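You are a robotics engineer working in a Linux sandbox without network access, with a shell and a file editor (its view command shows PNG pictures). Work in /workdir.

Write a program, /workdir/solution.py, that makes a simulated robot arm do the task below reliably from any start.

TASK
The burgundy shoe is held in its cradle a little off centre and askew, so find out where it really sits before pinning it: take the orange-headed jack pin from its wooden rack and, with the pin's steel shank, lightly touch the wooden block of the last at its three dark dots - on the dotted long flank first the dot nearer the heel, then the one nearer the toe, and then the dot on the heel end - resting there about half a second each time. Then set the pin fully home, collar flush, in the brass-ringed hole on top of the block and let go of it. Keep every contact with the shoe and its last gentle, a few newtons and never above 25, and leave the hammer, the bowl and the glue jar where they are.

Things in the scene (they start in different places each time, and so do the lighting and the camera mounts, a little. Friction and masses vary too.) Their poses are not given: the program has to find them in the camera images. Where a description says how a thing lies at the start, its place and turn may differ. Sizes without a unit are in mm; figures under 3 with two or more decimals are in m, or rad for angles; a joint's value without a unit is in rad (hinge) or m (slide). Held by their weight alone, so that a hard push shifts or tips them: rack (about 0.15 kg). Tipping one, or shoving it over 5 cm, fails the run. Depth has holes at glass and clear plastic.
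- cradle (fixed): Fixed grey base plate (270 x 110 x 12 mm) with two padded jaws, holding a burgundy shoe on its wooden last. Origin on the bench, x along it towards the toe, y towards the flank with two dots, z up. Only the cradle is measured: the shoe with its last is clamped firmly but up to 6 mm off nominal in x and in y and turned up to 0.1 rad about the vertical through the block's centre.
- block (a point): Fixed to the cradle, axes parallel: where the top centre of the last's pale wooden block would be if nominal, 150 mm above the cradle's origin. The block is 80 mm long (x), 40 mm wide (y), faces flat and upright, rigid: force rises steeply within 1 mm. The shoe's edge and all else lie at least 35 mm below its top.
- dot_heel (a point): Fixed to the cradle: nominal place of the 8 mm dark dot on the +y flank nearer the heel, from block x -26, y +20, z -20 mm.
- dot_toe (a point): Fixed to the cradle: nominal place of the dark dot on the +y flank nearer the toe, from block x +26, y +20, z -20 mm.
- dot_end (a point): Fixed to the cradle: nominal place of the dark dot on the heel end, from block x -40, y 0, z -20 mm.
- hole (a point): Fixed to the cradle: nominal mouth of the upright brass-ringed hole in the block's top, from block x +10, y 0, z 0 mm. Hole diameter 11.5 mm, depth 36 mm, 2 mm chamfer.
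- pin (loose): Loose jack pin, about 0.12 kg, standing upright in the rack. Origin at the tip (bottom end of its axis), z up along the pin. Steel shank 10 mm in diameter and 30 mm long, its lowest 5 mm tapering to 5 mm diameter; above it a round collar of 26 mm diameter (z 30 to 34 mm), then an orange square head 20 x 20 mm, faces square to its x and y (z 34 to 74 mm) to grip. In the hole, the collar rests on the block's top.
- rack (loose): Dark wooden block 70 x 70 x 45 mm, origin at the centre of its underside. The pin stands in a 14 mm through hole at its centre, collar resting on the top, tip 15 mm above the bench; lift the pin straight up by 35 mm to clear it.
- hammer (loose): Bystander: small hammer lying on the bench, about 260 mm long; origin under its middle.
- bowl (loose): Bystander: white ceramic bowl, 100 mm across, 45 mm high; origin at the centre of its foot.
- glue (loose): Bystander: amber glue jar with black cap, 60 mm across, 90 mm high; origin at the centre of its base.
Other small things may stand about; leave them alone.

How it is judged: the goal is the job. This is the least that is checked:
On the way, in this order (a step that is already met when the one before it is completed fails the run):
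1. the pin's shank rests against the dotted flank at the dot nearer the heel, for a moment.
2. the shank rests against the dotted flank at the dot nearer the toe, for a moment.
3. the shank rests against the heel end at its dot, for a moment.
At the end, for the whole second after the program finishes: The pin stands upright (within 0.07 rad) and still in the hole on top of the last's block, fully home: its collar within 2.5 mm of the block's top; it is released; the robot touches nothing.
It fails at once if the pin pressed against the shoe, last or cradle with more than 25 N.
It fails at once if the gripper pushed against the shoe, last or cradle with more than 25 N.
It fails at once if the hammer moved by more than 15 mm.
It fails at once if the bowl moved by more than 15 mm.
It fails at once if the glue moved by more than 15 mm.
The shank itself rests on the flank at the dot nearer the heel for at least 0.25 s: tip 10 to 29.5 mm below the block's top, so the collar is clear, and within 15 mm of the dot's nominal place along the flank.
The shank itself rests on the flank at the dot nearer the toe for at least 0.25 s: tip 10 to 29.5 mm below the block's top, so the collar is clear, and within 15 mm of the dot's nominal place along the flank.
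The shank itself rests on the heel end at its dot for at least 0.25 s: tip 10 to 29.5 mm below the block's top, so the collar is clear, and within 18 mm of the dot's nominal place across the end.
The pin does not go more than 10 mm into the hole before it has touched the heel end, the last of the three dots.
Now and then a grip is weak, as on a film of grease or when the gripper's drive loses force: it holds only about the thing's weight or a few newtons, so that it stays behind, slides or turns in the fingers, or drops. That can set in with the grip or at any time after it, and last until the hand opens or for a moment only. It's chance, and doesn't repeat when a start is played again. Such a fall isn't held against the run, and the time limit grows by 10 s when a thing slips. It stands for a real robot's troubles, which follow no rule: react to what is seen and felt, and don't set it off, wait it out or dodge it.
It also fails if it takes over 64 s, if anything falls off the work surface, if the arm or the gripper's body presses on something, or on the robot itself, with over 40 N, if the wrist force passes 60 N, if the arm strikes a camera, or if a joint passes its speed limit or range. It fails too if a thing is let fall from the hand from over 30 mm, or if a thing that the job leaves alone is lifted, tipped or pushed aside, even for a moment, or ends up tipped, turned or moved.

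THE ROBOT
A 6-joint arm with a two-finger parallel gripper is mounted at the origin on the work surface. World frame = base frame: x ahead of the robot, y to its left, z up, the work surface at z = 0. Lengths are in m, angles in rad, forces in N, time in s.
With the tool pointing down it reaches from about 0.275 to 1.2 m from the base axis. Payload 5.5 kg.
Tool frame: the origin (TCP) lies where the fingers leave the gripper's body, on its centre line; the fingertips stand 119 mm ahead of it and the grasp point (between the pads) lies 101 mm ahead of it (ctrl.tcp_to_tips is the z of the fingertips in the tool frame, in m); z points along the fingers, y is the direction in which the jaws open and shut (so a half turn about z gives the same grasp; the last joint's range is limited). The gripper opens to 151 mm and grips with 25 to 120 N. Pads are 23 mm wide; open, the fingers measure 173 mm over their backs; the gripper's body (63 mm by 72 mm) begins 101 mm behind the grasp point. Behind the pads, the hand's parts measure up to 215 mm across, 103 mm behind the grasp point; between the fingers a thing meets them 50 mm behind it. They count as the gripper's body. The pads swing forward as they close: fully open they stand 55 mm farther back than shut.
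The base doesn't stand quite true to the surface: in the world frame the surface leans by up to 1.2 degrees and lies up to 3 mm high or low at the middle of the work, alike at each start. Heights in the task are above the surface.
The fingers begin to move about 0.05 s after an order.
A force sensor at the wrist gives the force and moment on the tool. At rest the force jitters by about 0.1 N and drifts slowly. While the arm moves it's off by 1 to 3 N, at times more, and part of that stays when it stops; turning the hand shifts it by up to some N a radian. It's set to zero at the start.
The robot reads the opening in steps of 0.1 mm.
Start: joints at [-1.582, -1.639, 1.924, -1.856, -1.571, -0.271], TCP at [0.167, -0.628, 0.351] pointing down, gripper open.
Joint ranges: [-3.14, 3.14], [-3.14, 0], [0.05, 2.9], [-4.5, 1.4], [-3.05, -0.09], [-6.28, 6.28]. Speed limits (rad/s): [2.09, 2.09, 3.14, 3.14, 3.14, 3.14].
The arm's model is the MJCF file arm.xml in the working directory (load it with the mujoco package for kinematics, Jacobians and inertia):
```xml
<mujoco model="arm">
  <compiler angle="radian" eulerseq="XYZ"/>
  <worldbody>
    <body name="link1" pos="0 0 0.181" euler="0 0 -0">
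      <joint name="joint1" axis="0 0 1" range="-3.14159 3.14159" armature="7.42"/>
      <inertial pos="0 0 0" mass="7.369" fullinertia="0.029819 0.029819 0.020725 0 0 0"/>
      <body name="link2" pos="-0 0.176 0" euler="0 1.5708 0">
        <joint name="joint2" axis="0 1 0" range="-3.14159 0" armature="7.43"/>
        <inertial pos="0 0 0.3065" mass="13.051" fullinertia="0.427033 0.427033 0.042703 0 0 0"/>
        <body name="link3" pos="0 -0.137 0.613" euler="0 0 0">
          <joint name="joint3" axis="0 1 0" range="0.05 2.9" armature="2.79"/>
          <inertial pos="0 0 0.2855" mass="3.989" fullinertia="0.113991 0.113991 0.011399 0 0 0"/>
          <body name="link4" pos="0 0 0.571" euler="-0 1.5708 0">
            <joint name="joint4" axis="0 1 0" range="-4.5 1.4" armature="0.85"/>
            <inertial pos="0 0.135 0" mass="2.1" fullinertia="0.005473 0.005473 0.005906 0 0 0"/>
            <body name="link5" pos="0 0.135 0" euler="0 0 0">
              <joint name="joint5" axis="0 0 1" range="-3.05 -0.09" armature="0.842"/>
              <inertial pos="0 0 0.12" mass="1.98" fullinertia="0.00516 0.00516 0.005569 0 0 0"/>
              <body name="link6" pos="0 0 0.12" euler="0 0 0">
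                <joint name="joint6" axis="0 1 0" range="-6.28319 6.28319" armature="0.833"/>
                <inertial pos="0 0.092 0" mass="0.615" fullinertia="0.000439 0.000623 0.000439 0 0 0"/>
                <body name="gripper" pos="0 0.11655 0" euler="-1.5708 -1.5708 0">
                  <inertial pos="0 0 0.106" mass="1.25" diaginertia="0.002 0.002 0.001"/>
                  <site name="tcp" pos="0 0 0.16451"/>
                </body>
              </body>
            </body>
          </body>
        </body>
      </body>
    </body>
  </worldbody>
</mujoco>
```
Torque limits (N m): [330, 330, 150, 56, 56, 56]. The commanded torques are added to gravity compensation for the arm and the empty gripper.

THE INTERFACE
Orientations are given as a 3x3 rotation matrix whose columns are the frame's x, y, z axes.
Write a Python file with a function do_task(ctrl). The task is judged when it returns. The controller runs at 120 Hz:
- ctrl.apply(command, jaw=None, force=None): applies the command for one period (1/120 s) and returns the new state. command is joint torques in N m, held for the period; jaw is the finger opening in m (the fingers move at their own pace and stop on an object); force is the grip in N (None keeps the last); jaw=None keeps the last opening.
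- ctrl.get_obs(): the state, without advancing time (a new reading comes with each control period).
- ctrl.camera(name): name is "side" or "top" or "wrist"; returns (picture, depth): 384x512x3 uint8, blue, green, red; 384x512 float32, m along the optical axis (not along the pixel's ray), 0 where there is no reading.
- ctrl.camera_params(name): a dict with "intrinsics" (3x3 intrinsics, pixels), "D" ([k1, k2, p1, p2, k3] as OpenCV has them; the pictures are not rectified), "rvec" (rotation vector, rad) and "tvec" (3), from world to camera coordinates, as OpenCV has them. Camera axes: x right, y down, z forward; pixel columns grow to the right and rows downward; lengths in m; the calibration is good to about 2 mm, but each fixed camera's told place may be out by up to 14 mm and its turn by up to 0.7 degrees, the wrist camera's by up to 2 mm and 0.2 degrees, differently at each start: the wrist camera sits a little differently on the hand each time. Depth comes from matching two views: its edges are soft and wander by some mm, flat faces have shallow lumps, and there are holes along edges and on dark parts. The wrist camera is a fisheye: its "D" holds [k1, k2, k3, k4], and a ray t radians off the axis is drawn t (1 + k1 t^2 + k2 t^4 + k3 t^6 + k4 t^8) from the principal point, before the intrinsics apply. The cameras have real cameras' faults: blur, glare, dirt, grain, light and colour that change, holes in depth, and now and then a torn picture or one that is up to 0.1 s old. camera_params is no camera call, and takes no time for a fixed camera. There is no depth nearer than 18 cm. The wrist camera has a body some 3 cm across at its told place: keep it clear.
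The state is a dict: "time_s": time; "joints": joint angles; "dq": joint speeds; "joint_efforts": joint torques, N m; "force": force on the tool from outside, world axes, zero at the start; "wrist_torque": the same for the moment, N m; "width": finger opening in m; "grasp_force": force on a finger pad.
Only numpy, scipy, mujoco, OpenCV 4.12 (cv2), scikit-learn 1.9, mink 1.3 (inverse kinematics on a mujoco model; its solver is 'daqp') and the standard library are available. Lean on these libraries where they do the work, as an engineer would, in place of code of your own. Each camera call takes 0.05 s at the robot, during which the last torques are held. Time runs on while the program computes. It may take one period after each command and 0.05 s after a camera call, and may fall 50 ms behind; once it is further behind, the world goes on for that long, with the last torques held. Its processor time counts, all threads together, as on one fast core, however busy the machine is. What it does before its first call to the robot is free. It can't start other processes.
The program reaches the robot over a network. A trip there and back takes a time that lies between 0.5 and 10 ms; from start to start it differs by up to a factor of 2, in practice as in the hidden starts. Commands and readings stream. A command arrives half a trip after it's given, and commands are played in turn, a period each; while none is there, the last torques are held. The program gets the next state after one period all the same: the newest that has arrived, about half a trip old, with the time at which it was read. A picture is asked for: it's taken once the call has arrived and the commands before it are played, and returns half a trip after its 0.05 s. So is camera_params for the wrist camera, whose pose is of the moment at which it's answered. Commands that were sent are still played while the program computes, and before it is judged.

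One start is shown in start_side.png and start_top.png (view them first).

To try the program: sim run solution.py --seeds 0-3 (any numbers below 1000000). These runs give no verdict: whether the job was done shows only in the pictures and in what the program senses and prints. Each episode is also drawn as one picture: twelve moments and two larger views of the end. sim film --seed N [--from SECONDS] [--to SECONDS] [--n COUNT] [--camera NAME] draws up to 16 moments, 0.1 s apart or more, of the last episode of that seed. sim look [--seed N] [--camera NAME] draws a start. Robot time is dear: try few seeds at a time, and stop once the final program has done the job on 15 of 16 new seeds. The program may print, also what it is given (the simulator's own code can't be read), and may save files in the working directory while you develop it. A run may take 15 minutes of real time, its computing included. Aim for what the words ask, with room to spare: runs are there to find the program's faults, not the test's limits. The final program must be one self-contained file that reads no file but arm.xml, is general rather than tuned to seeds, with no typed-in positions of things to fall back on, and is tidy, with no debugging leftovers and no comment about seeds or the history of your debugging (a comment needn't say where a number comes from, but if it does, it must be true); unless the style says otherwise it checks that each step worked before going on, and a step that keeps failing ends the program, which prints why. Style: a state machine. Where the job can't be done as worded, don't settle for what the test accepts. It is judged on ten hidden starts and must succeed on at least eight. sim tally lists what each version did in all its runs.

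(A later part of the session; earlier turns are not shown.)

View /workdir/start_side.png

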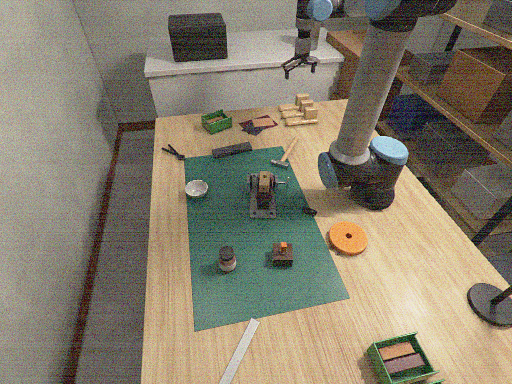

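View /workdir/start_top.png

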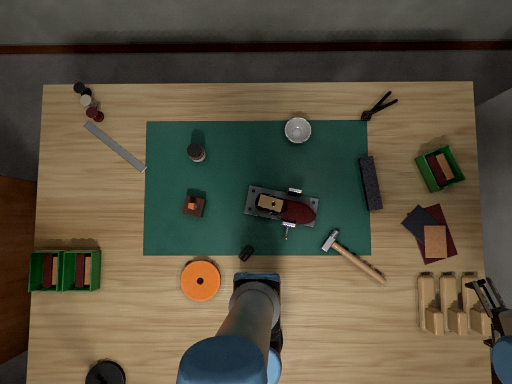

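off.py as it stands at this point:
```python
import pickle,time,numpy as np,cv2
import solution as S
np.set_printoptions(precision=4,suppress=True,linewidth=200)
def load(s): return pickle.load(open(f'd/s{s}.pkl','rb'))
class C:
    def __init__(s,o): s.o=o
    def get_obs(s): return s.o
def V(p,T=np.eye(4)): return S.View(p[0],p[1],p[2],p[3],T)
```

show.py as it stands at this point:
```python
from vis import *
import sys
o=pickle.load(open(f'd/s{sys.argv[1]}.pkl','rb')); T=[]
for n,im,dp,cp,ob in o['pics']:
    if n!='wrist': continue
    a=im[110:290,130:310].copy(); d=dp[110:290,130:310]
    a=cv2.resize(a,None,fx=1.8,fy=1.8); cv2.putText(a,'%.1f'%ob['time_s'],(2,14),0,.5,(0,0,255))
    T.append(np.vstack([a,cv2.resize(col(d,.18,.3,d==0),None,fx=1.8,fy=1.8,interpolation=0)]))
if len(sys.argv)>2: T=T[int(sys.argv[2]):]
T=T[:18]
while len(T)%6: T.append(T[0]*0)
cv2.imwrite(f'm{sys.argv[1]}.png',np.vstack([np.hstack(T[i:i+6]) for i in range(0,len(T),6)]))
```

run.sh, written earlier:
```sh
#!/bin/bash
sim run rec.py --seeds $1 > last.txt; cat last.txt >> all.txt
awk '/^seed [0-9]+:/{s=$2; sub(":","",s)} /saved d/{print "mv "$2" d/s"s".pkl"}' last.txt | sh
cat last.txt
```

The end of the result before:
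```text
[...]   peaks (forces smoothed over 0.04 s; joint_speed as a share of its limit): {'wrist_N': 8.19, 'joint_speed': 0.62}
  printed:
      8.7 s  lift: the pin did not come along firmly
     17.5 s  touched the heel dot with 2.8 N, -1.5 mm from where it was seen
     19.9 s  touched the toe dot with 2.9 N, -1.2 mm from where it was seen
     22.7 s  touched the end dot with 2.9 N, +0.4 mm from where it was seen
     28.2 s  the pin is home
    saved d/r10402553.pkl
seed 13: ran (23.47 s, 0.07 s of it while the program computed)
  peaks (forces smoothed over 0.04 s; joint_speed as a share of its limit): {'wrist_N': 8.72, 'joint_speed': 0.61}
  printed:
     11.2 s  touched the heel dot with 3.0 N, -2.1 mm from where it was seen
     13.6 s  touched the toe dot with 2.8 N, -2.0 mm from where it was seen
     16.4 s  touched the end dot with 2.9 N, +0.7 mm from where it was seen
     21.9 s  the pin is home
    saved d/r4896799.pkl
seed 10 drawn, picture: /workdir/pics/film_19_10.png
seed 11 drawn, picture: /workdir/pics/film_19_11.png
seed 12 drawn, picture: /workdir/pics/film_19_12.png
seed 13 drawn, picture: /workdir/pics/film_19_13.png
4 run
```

```bash
cd /workdir; python - <<'E'
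from off import *
o=load(12); print([(round(ob['time_s'],2),round(ob['grasp_force'])) for ob,t,j in o['log'][::6] if 6<ob['time_s']<8])
o=load(11); job=S.Job(C(o['pics'][0][4])); arm=job.arm; arm.level(V(o['pics'][2]).find_bench())
for ob,t,j in o['log'][::5]:
    if 10.3<ob['time_s']<11.5 or 17.9<ob['time_s']<21.3: print(round(ob['time_s'],2),(arm.fk(ob['joints'])[:3,3]*1e3).round(2),ob['force'].round(1),round(ob['width'],4))
E
echo drop 1.2 12 > inject; ./run.sh 14-19
```

View /workdir/pics/film_19_11.png

```text
[(6.02, 0), (6.07, 0), (6.12, 0), (6.17, 0), (6.22, 0), (6.27, 0), (6.32, 5), (6.37, 60), (6.42, 60), (6.47, 60), (6.52, 60), (6.57, 60), (6.62, 36), (6.67, 29), (6.72, 29), (6.77, 28), (6.82, 28), (6.92, 28), (6.97, 28), (7.02, 28), (7.07, 28), (7.12, 28), (7.17, 28), (7.22, 28), (7.27, 28), (7.32, 28), (7.37, 28), (7.42, 28), (7.47, 28), (7.52, 28), (7.57, 28), (7.62, 28), (7.67, 28), (7.72, 28), (7.77, 28), (7.82, 28), (7.87, 28), (7.92, 28), (7.97, 0)]
10.34 [618.44 -42.18 280.31] [ 0.3  0.9 -1.1] 0.0181
10.38 [617.82 -42.35 280.32] [ 0.1  0.8 -0.9] 0.0181
10.43 [617.19 -42.5  280.32] [ 0.4  0.9 -1.1] 0.0181
10.47 [616.55 -42.64 280.31] [ 0.4  1.1 -1.2] 0.0181
10.51 [615.92 -42.79 280.29] [ 0.5  1.  -1.1] 0.0181
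10.55 [615.34 -42.93 280.29] [ 0.4  0.9 -1.3] 0.0181
10.59 [614.77 -43.07 280.29] [ 0.3  0.7 -1. ] 0.0181
10.63 [614.16 -43.2  280.29] [ 0.3  0.8 -1.1] 0.0181
10.68 [613.52 -43.35 280.3 ] [ 0.2  0.9 -0.9] 0.0181
10.72 [613.05 -43.46 280.37] [ 2.7  1.4 -1.9] 0.0181
10.76 [613.11 -43.45 280.5 ] [ 1.1  1.  -1. ] 0.0181
10.8 [612.98 -43.47 280.52] [ 2.4  1.1 -1.6] 0.0181
10.84 [612.97 -43.46 280.56] [ 1.8  1.1 -1.4] 0.0181
10.88 [612.92 -43.48 280.58] [ 2.3  1.3 -1.4] 0.0181
10.93 [612.91 -43.5  280.61] [ 2.2  1.2 -1.3] 0.0181
10.97 [612.87 -43.49 280.63] [ 2.6  1.3 -1.5] 0.0181
11.01 [612.86 -43.5  280.66] [ 2.4  1.2 -1.4] 0.0181
11.05 [612.85 -43.51 280.66] [ 2.6  1.2 -1.2] 0.0181
11.09 [612.84 -43.51 280.66] [ 2.5  1.3 -1.5] 0.0181
11.13 [612.82 -43.52 280.67] [ 2.7  1.4 -1.5] 0.0181
11.18 [612.81 -43.52 280.67] [ 2.7  1.3 -1.5] 0.0181
11.22 [612.81 -43.51 280.67] [ 2.6  1.3 -1.2] 0.0181
11.26 [612.79 -43.53 280.7 ] [ 2.9  1.4 -1.5] 0.0181
11.3 [612.9  -43.49 280.71] [-0.4  0.7 -1. ] 0.0181
11.34 [614.11 -43.2  280.58] [-1.5  0.4 -0.8] 0.0181
11.38 [616.72 -42.6  280.44] [-0.8  0.8 -1.1] 0.0181
11.43 [619.72 -41.9  280.35] [ 0.6  0.9 -1.3] 0.0181
11.47 [621.76 -41.42 280.32] [ 2.1  1.4 -1.3] 0.0181
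17.91 [596.91 -83.5  325.84] [0.1 0.9 0.1] 0.0181
17.95 [596.92 -83.56 325.05] [-0.1  0.9  0.1] 0.0181
17.99 [596.92 -83.61 323.45] [ 0.1  0.6 -0.7] 0.0181
18.03 [596.9  -83.64 321.69] [ 0.2  0.6 -1.5] 0.0181
18.07 [596.88 -83.64 320.5 ] [-0.   0.7 -2.1] 0.0181
18.12 [596.88 -83.65 320.25] [ 0.1  0.8 -1.4] 0.0181
18.16 [596.93 -83.65 320.36] [ 0.1  0.8 -0.9] 0.0181
18.2 [596.93 -83.65 320.35] [ 0.2  0.8 -0.9] 0.0181
18.24 [596.92 -83.66 320.3 ] [ 0.3  0.7 -1.1] 0.0181
18.33 [596.87 -83.62 320.17] [ 0.1  1.  -1. ] 0.0181
18.38 [596.89 -83.64 319.9 ] [ 0.1  0.7 -0.3] 0.0181
18.42 [596.91 -83.64 319.1 ] [ 0.   0.6 -0.4] 0.0181
18.46 [596.92 -83.64 317.73] [-0.2  0.8 -1. ] 0.0181
18.5 [596.91 -83.64 315.91] [ 0.3  1.  -0.8] 0.0181
18.54 [596.9  -83.63 313.86] [ 0.1  0.6 -0.7] 0.0181
18.58 [596.89 -83.64 311.82] [-0.3  1.  -1. ] 0.0181
18.62 [596.89 -83.66 310.  ] [-0.2  1.  -1.5] 0.0181
18.67 [596.89 -83.66 308.59] [ 0.2  0.8 -1.8] 0.0181
18.71 [596.9  -83.66 307.75] [ 0.2  0.9 -1.6] 0.0181
18.75 [596.9  -83.67 307.38] [ 0.1  0.9 -1.3] 0.0181
18.79 [596.91 -83.66 307.35] [ 0.3  1.  -0.9] 0.0181
18.83 [596.91 -83.66 307.34] [ 0.1  1.  -0.8] 0.0181
18.88 [596.92 -83.66 307.31] [ 0.1  1.  -0.8] 0.0181
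18.92 [596.93 -83.68 307.29] [ 0.3  0.9 -0.8] 0.0181
18.96 [596.94 -83.67 306.98] [-0.   1.  -0.8] 0.0181
19.0 [596.92 -83.66 306.35] [ 0.   0.9 -0.9] 0.0181
19.04 [596.91 -83.66 305.61] [-0.   1.  -1.1] 0.0181
19.08 [596.91 -83.66 304.87] [ 0.3  1.  -1.1] 0.0181
19.12 [596.91 -83.66 304.2 ] [-0.   0.6 -0.8] 0.0181
19.17 [596.91 -83.66 303.55] [ 0.2  1.1 -0.9] 0.0181
19.21 [596.9  -83.66 302.93] [ 0.4  1.1 -0.8] 0.0181
19.25 [596.89 -83.66 302.31] [ 0.1  0.7 -1. ] 0.0181
19.29 [596.9  -83.67 301.72] [ 0.2  1.1 -0.8] 0.0181
19.33 [596.9  -83.68 301.1 ] [ 0.2  1.  -1. ] 0.0181
19.38 [596.91 -83.68 300.5 ] [ 0.1  0.7 -1. ] 0.0181
19.42 [596.91 -83.66 299.87] [ 0.1  1.1 -1. ] 0.0181
19.46 [596.92 -83.64 299.22] [-0.2  1.1 -1. ] 0.0181
19.5 [596.92 -83.63 298.5 ] [ 0.2  1.  -0.7] 0.0181
19.54 [596.91 -83.64 297.6 ] [-0.1  0.8 -0.7] 0.0181
19.58 [596.9  -83.66 296.48] [-0.1  0.7 -0.8] 0.0181
19.62 [596.89 -83.65 295.11] [ 0.   0.7 -1. ] 0.0181
19.67 [596.89 -83.65 293.68] [ 0.2  0.9 -0.8] 0.0181
19.71 [596.89 -83.65 292.23] [-0.1  0.6 -1. ] 0.0181
19.75 [596.89 -83.64 290.8 ] [ 0.4  0.7 -1.2] 0.0181
19.79 [596.9  -83.63 289.4 ] [ 0.2  0.7 -0.9] 0.0181
19.83 [596.91 -83.65 288.03] [ 0.2  0.6 -0.8] 0.0181
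19.88 [596.91 -83.65 286.63] [-0.1  0.7 -1. ] 0.0181
19.92 [596.91 -83.65 285.24] [ 0.1  0.6 -0.8] 0.0181
19.96 [596.9  -83.65 283.86] [ 0.   0.6 -1. ] 0.0181
20.0 [596.9  -83.66 282.48] [ 0.1  0.9 -1.3] 0.0181
20.04 [596.89 -83.66 281.1 ] [-0.1  0.6 -1.2] 0.0181
20.08 [596.89 -83.64 279.73] [-0.2  0.6 -1.4] 0.0181
20.12 [596.91 -83.65 278.61] [ 0.3  0.9 -1.5] 0.0181
20.17 [596.92 -83.66 277.83] [ 0.2  0.9 -1.6] 0.0181
20.21 [596.92 -83.66 277.37] [ 0.1  0.8 -1.1] 0.0181
20.25 [596.92 -83.67 277.05] [ 0.2  1.  -0.7] 0.0181
20.29 [596.91 -83.66 276.71] [ 0.1  0.9 -0.8] 0.0181
20.33 [596.91 -83.66 276.32] [ 0.   0.9 -1.1] 0.0181
20.38 [596.91 -83.66 275.89] [ 0.3  0.7 -1. ] 0.0181
20.42 [596.96 -83.68 275.57] [-1.3  1.6  7.2] 0.0181
20.46 [597.08 -83.71 275.68] [ 0.4  0.9 -0.1] 0.0181
20.5 [597.16 -83.73 275.6 ] [-0.2  1.1  3.4] 0.0181
20.54 [597.17 -83.76 275.58] [-0.2  1.5  4.6] 0.0181
20.58 [597.24 -83.79 275.63] [0.1 0.7 0.2] 0.0181
20.62 [597.27 -83.8  275.59] [-0.8  1.1  5. ] 0.0181
20.67 [597.28 -83.81 275.59] [-0.2  1.2  4.2] 0.0181
20.71 [597.32 -83.82 275.61] [-0.2  0.8  2.3] 0.0181
20.75 [597.32 -83.82 275.6 ] [0.  1.1 3. ] 0.0181
20.79 [597.32 -83.83 275.6 ] [-0.2  1.1  3.4] 0.0181
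20.89 [597.32 -83.85 275.61] [-0.1  1.   2.7] 0.0181
20.93 [597.27 -83.83 275.51] [-0.2  0.5  0.1] 0.0208
20.98 [597.14 -83.77 275.28] [-0.2  0.9  0.1] 0.0271
21.02 [597.07 -83.72 275.15] [-0.   0.8  0.2] 0.0338
21.06 [597.05 -83.7  275.1 ] [0.1 0.8 0.3] 0.0377
21.1 [597.   -83.67 275.33] [-0.   1.  -1.3] 0.0379
21.14 [596.99 -83.67 276.91] [ 0.3  0.7 -1.4] 0.0379
21.18 [597.   -83.71 280.37] [ 0.8  0.4 -1.4] 0.0379
21.23 [597.03 -83.72 285.71] [ 0.1  0.5 -1.5] 0.0379
21.27 [597.06 -83.76 292.63] [ 0.9  0.8 -0.7] 0.0379
seed 14: stopped at 19.54 s: the force at the wrist passed 60 N (19.54 s, 1.09 s of it while the program computed)
  peaks (forces smoothed over 0.04 s; joint_speed as a share of its limit): {'wrist_N': 60.23, 'joint_speed': 0.59}
  printed:
       INJECT drop at 8.3
      8.7 s  carry: the grip gave way
     16.4 s  grip: the fingers closed to 15.4 mm
     18.1 s  approach: there is no room to grasp the pin
     18.5 s  approach: there is no room to grasp the pin
     19.0 s  approach: there is no room to grasp the pin
seed 15: ran (33.65 s, 0.13 s of it while the program computed)
  peaks (forces smoothed over 0.04 s; joint_speed as a share of its limit): {'wrist_N': 10.39, 'joint_speed': 0.65}
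  printed:
     10.8 s  touched the heel dot with 2.9 N, +0.2 mm from where it was seen
       INJECT drop at 11.0
     11.2 s  touch: the grip gave way
     23.9 s  touched the toe dot with 2.9 N, +0.1 mm from where it was seen
     26.6 s  touched the end dot with 2.9 N, +0.4 mm from where it was seen
     32.1 s  the pin is home
    saved d/r227953.pkl
seed 16: ran (25.47 s, 0.36 s of it while the program computed)
  peaks (forces smoothed over 0.04 s; joint_speed as a share of its limit): {'wrist_N': 7.77, 'joint_speed': 0.65}
  printed:
     10.9 s  touched the heel dot with 2.9 N, -1.6 mm from where it was seen
       INJECT drop at 13.0
     13.5 s  touch: the pin has moved in the fingers
     18.0 s  put_back: the pin did not go into the hole
     20.0 s  put_back: the pin did not go into the hole
     21.9 s  put_back: the pin did not go into the hole
     23.9 s  put_back: the pin did not go into the hole
    giving up: 'put_back' keeps failing (the pin did not go into the hole)
    saved d/r8727124.pkl
seed 17: ran (21.1 s, 2.17 s of it while the program computed)
  peaks (forces smoothed over 0.04 s; joint_speed as a share of its limit): {'wrist_N': 48.39, 'joint_speed': 0.83}
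  printed:
       INJECT drop at 9.5
      9.6 s  touch: the grip gave way
     10.1 s  put_back: the grip gave way
     13.9 s  approach: there is no room to grasp the pin
     14.3 s  approach: there is no room to grasp the pin
     15.3 s  locate_pin: the pin is not where it was expected
     18.4 s  approach: there is no room to grasp the pin
     19.1 s  approach: there is no room to grasp the pin
    giving up: 'approach' keeps failing (there is no room to grasp the pin)
    saved d/r1454629.pkl
seed 18: ran (36.5 s, 0.17 s of it while the program computed)
  peaks (forces smoothed over 0.04 s; joint_speed as a share of its limit): {'wrist_N': 8.63, 'joint_speed': 0.6}
  printed:
      7.4 s  carry: the grip gave way
     15.8 s  lift: the pin did not come along firmly
       INJECT drop at 17.6
     24.4 s  touched the heel dot with 3.0 N, -1.8 mm from where it was seen
     26.8 s  touched the toe dot with 2.9 N, -1.8 mm from where it was seen
     29.5 s  touched the end dot with 2.8 N, +1.4 mm from where it was seen
     34.9 s  the pin is home
    saved d/r8572644.pkl
seed 19: ran (34.48 s, 0.17 s of it while the program computed)
  peaks (forces smoothed over 0.04 s; joint_speed as a share of its limit): {'wrist_N': 10.59, 'joint_speed': 0.65}
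  printed:
       INJECT drop at 9.8
      9.9 s  touch: the grip gave way
     22.3 s  touched the heel dot with 2.9 N, -0.7 mm from where it was seen
     24.6 s  touched the toe dot with 2.8 N, -0.1 mm from where it was seen
     27.4 s  touched the end dot with 2.9 N, +0.8 mm from where it was seen
     32.9 s  the pin is home
    saved d/r14946292.pkl
seed 14 drawn, picture: /workdir/pics/film_25_14.png
seed 15 drawn, picture: /workdir/pics/film_25_15.png
seed 16 drawn, picture: /workdir/pics/film_25_16.png
seed 17 drawn, picture: /workdir/pics/film_25_17.png
seed 18 drawn, picture: /workdir/pics/film_25_18.png
seed 19 drawn, picture: /workdir/pics/film_25_19.png
6 run
```

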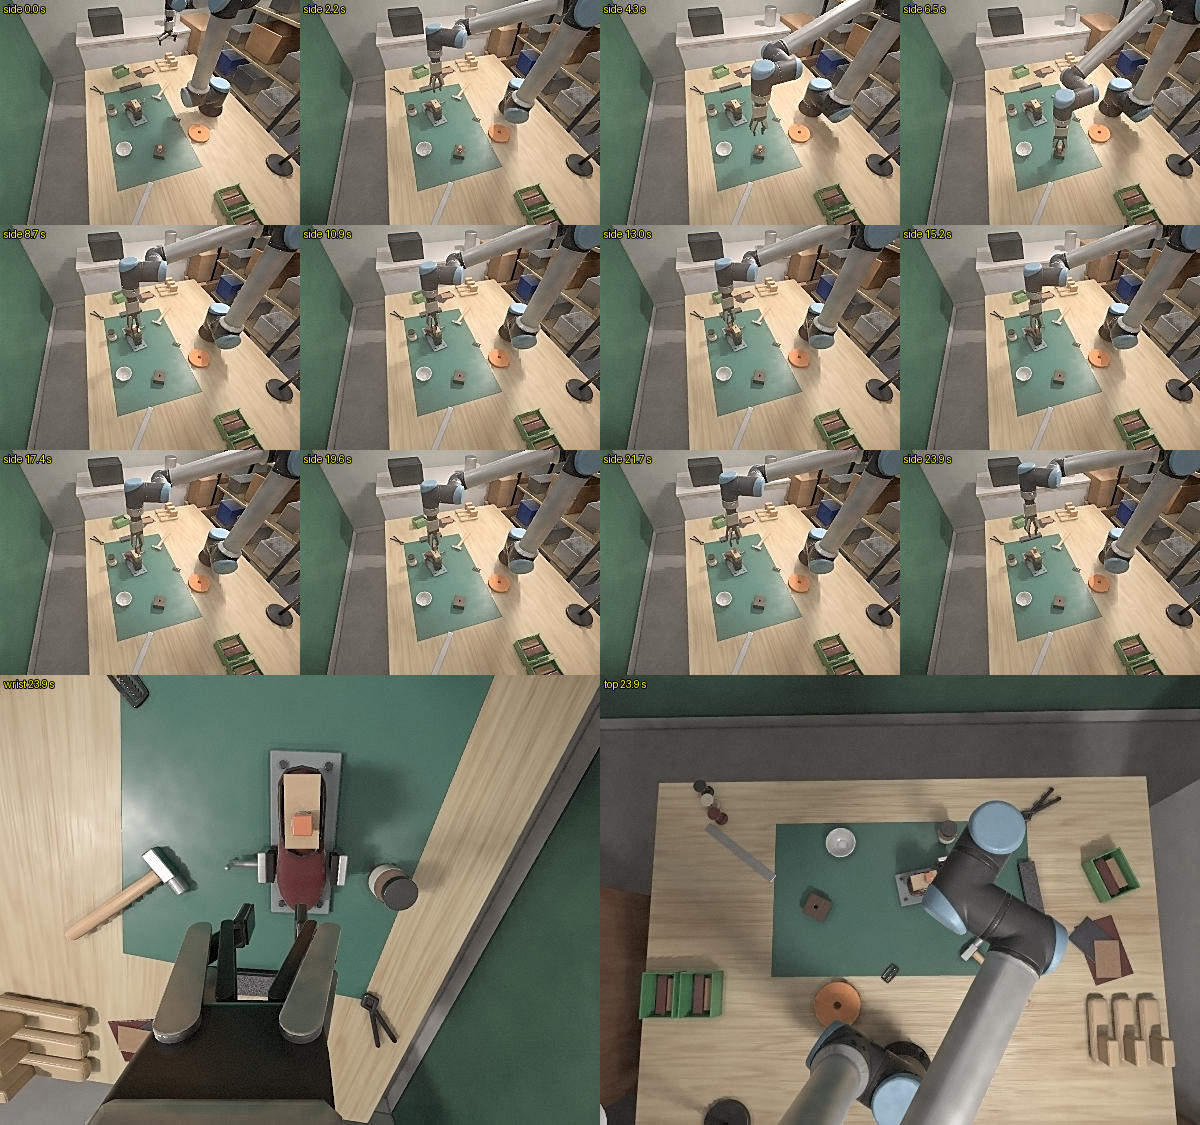

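```bash
cd /workdir; python show.py 16 9; python - <<'E'
from off import *
T=[]
for s in (17,15,19,18):
    P=load(s)['pics']; i=[k for k,p in enumerate(P) if p[0]=='top']
    print(s,[(p[0][0],round(p[4]['time_s'],1)) for p in P])
    if len(i)>1: T.append(np.hstack([P[k][1] for k in range(i[1],i[1]+4)]))
cv2.imwrite('m.png',np.vstack(T))
o=load(18); print([(round(ob['time_s'],1),round(ob['grasp_force'])) for ob,t,j in o['log'][::12] if 6<ob['time_s']<19])
o=load(12); P=o['pics']; job=S.Job(C(P[0][4])); arm=job.arm; arm.level(V(P[2]).find_bench()); p=P[6]; job.hold=S.shift(z=.156)@S.DOWN
arm._read(p[4]); arm.look=lambda n:V(p,arm.from_base); print(job.see_hold())
E
```

View /workdir/m.png

View /workdir/m16.png

View /workdir/pics/film_25_14.png

```text
17 [('t', 0.1), ('s', 0.3), ('w', 2.2), ('w', 2.4), ('w', 3.7), ('w', 5.0), ('w', 6.7), ('w', 8.8), ('w', 9.7), ('w', 10.2), ('t', 12.4), ('w', 13.9), ('w', 14.2), ('w', 14.9), ('w', 15.3), ('t', 16.8), ('w', 18.3), ('w', 19.0)]
15 [('t', 0.1), ('s', 0.3), ('w', 2.1), ('w', 2.3), ('w', 3.5), ('w', 4.8), ('w', 6.5), ('w', 8.5), ('w', 10.7), ('w', 11.3), ('w', 13.8), ('w', 16.6), ('w', 17.8), ('w', 19.5), ('w', 21.6), ('w', 23.8), ('w', 26.6), ('w', 28.0), ('w', 30.5), ('w', 32.0)]
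19 [('t', 0.1), ('s', 0.3), ('w', 2.2), ('w', 2.4), ('w', 3.5), ('w', 5.1), ('w', 6.8), ('w', 9.0), ('w', 10.0), ('w', 12.5), ('w', 15.1), ('w', 16.3), ('w', 18.0), ('w', 20.0), ('w', 22.2), ('w', 24.6), ('w', 27.4), ('w', 28.8), ('w', 31.3), ('w', 32.9)]
18 [('t', 0.1), ('s', 0.3), ('w', 2.1), ('w', 2.3), ('w', 3.5), ('w', 4.7), ('w', 6.4), ('w', 7.5), ('w', 8.5), ('w', 11.1), ('w', 12.3), ('w', 14.0), ('w', 17.0), ('w', 18.3), ('w', 20.0), ('w', 22.0), ('w', 24.3), ('w', 26.7), ('w', 29.4), ('w', 30.8), ('w', 33.4), ('w', 34.9)]
[(6.0, 60), (6.1, 60), (6.2, 60), (6.3, 60), (6.4, 60), (6.6, 60), (6.7, 60), (6.8, 60), (6.9, 60), (7.0, 60), (7.1, 60), (7.2, 25), (7.3, 10), (7.4, 64), (7.5, 64), (7.7, 64), (7.8, 64), (7.9, 64), (8.0, 64), (8.1, 64), (8.2, 65), (8.3, 65), (8.4, 65), (8.6, 65), (8.7, 65), (8.8, 65), (8.9, 65), (9.0, 65), (9.1, 65), (9.2, 65), (9.3, 65), (9.4, 65), (9.5, 65), (9.6, 65), (9.7, 65), (9.8, 65), (9.9, 65), (10.0, 65), (10.1, 65), (10.2, 65), (10.3, 65), (10.4, 65), (10.5, 65), (10.6, 65), (10.7, 65), (10.8, 65), (10.9, 65), (11.0, 65), (11.1, 65), (11.2, 0), (11.3, 0), (11.4, 0), (11.5, 0), (11.6, 0), (11.7, 0), (11.8, 0), (11.9, 0), (12.0, 0), (12.1, 0), (12.2, 0), (12.4, 0), (12.5, 0), (12.6, 0), (12.7, 0), (12.8, 0), (12.9, 0), (13.0, 0), (13.1, 0), (13.2, 0), (13.3, 0), (13.4, 0), (13.5, 1), (13.6, 61), (13.7, 60), (13.8, 23), (13.9, 19), (14.0, 19), (14.1, 19), (14.2, 19), (14.3, 19), (14.4, 19), (14.5, 19), (14.6, 19), (14.7, 19), (14.8, 19), (14.9, 19), (15.0, 19), (15.1, 0), (15.2, 0), (15.3, 0), (15.4, 0), (15.5, 0), (15.6, 0), (15.7, 0), (15.8, 0), (15.9, 0), (16.0, 0), (16.1, 0), (16.2, 0), (16.3, 0), (16.4, 0), (16.5, 0), (16.6, 0), (16.7, 0), (16.8, 0), (16.9, 0), (17.1, 0), (17.2, 0), (17.3, 0), (17.4, 0), (17.5, 0), (17.6, 0), (17.7, 0), (17.8, 0), (17.9, 0), (18.0, 0), (18.1, 0), (18.2, 0), (18.3, 0), (18.4, 0), (18.5, 0), (18.6, 0), (18.7, 0), (18.8, 0), (18.9, 0)]
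[[ 1.      0.     -0.0096  0.0009]
 [-0.     -1.     -0.      0.    ]
 [-0.0096  0.     -1.      0.1561]
 [ 0.      0.      0.      1.    ]]
```

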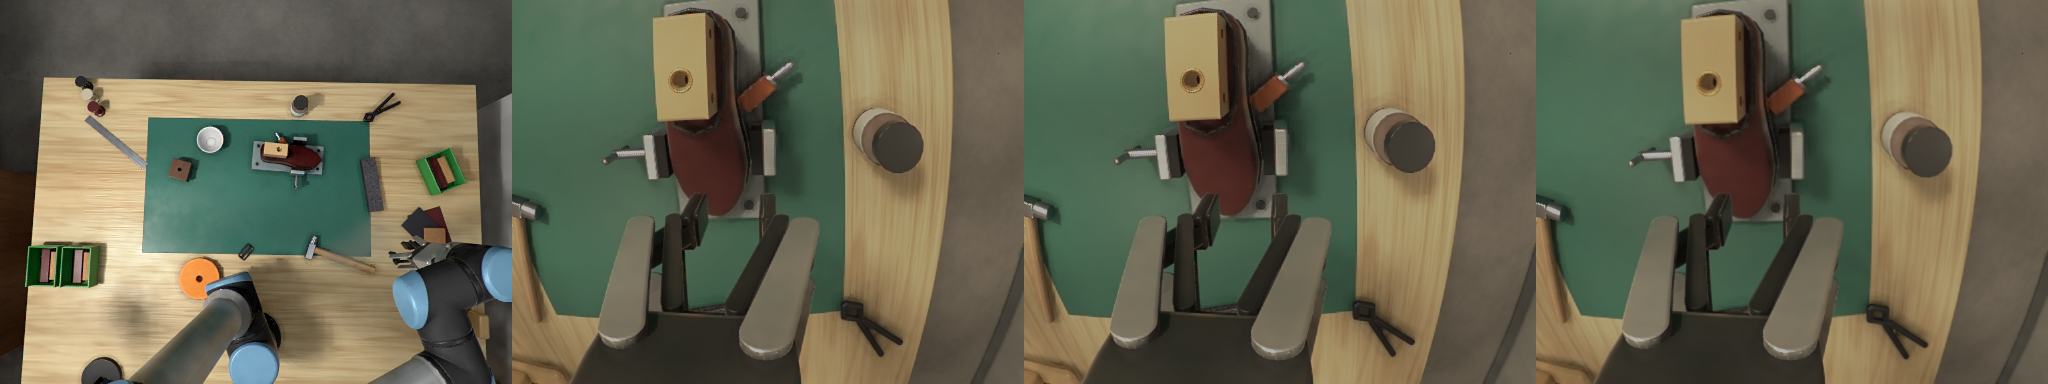

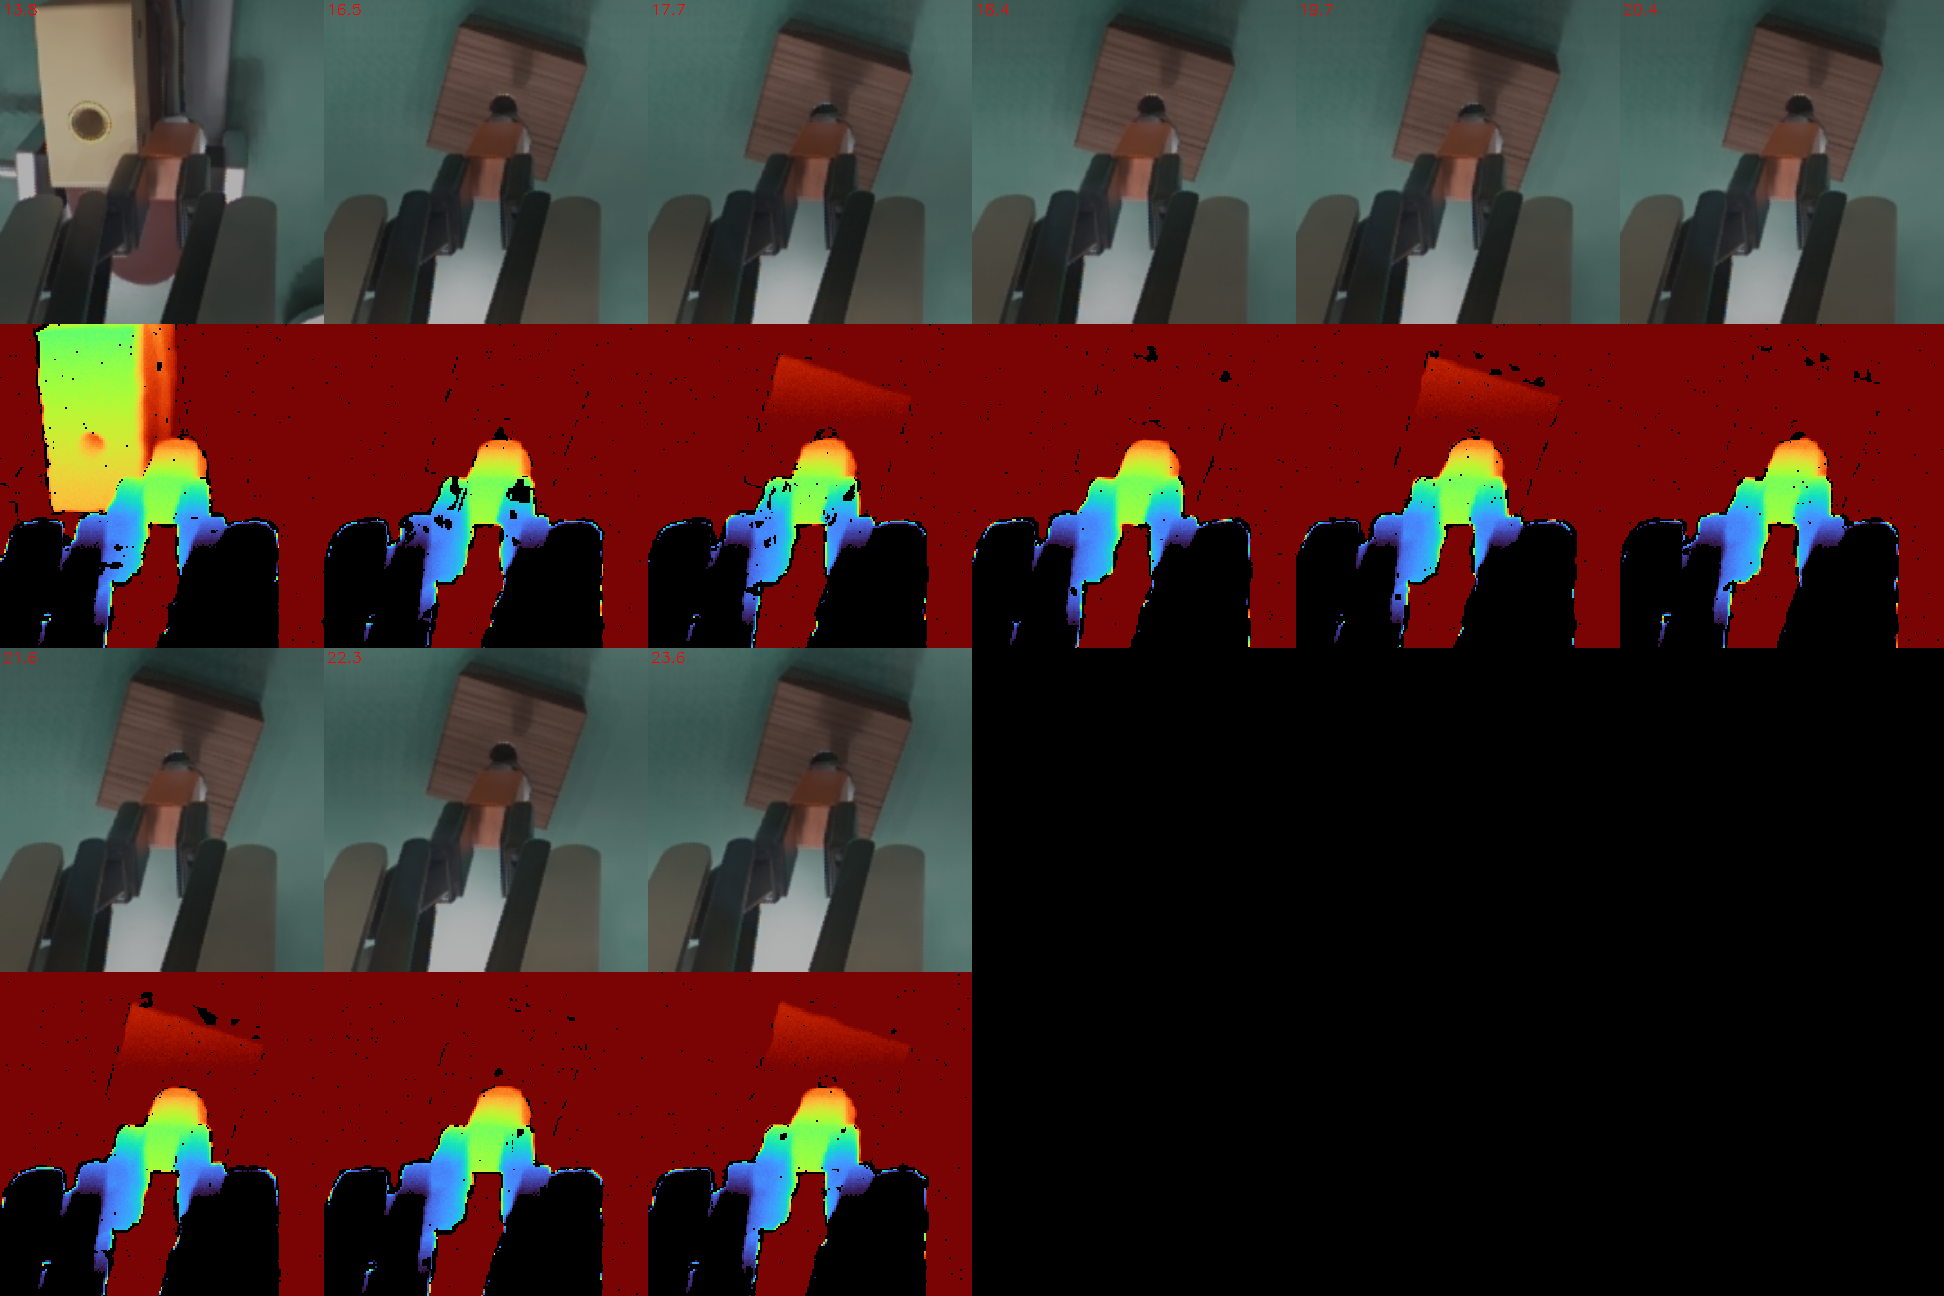

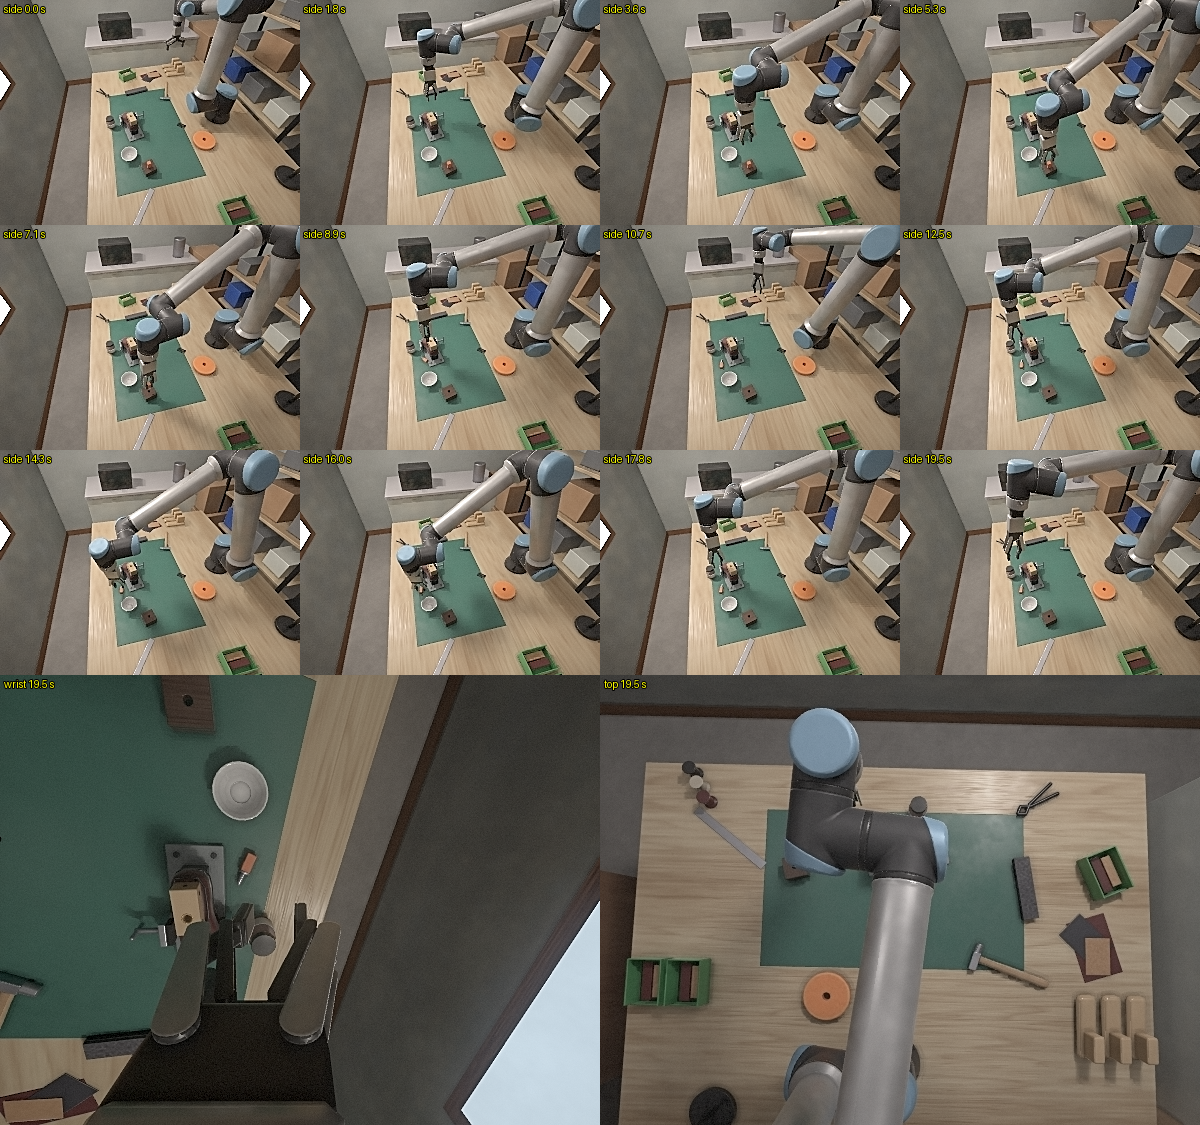

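```bash
cd /workdir; python - <<'E'
from off import *
o=load(16); P=o['pics']; job=S.Job(C(P[0][4])); arm=job.arm; arm.level(V(P[2]).find_bench())
job.hold=S.shift(z=.156)@S.DOWN
for p in P[6:14]:
    arm._read(p[4]); arm.look=lambda n:V(p,arm.from_base); h=job.see_hold(); job.hold=h
    v=V(p,arm.from_base); v.correct(S.inv(arm.tool)); X=S.to_local(h,v.xyz.reshape(-1,3)); 
    out=[]
    for z0 in (.036,.045,.055):
        k=(X[:,2]>z0)&(X[:,2]<z0+.006)&(X[:,0]>.006)&(X[:,0]<.013)&(abs(X[:,1])<.02); out.append(np.percentile(X[k,1],[2,98]).round(4) if k.sum() else None)
    print(p[4]['time_s'],p[4]['width'],S.head_of(h),h[0,2].round(3),out,p[4]['force'].round(1),p[4]['wrist_torque'].round(2))
for s in (10,11,13,15,19):
    g=np.array([(ob['time_s'],ob['grasp_force']) for ob,t,j in load(s)['log']]); k=(g[:,0]>g[-1,0]-14)&(g[:,0]<g[-1,0]-2); print(s,g[k,1].min(),g[k,1].max())
E
```

```text
6.5 0.017955 [0.     0.     0.1022] -0.01 [array([-0.0181,  0.0148]), array([-0.0197,  0.0164]), array([-0.0193,  0.0125])] [ 0.2  1.4 -1.7] [ 0.05 -0.04  0.03]
8.5 0.017955 [-0.      0.      0.1022] -0.016 [array([-0.0148,  0.0156]), array([-0.0194,  0.0165]), array([-0.0193,  0.017 ])] [-0.   1.8 -1.4] [ 0.11 -0.04  0.04]
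10.8167 0.017955 [0.     0.     0.1023] -0.02 [array([-0.0174,  0.0169]), array([-0.019 ,  0.0175]), array([-0.0187,  0.017 ])] [ 0.1  1.4 -1.1] [ 0.07 -0.05  0.03]
13.225 0.021465 [0.0006 0.     0.1203] -0.017 [array([-0.0098,  0.0141]), array([-0.0097,  0.0167]), array([-0.0171,  0.0167])] [0.2 1.4 0.1] [ 0.08 -0.06  0.03]
13.4667 0.013770000000000001 [0.0009 0.     0.1314] -0.031 [array([-0.0133,  0.0122]), array([-0.0125,  0.0123]), array([-0.0114,  0.0197])] [ 0.4  1.7 -1.3] [ 0.1  -0.07  0.04]
13.75 0.013770000000000001 [0.003  0.     0.1357] -0.024 [array([-0.0123,  0.0129]), array([-0.0115,  0.0127]), array([-0.0112,  0.0086])] [-0.1  1.2 -0.8] [0.02 0.09 0.03]
16.4667 0.013770000000000001 [ 0.0015 -0.      0.1324] -0.039 [array([-0.013 ,  0.0059]), array([-0.0124,  0.0063]), array([-0.0117,  0.0066])] [ 0.2  1.5 -1.4] [ 0.12 -0.05  0.03]
17.7083 0.013770000000000001 [ 0.0013 -0.      0.1323] -0.028 [array([-0.013 ,  0.0065]), array([-0.0121,  0.0059]), array([-0.0117,  0.0066])] [-0.6  1.5  2.7] [0.06 0.3  0.03]
10 59.66462927629948 61.284482844410206
11 59.589210748672485 61.317923069000244
13 59.631434082984924 61.52687430381775
15 0.0 61.26421093940735
19 59.60963845252991 61.19395852088928
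```

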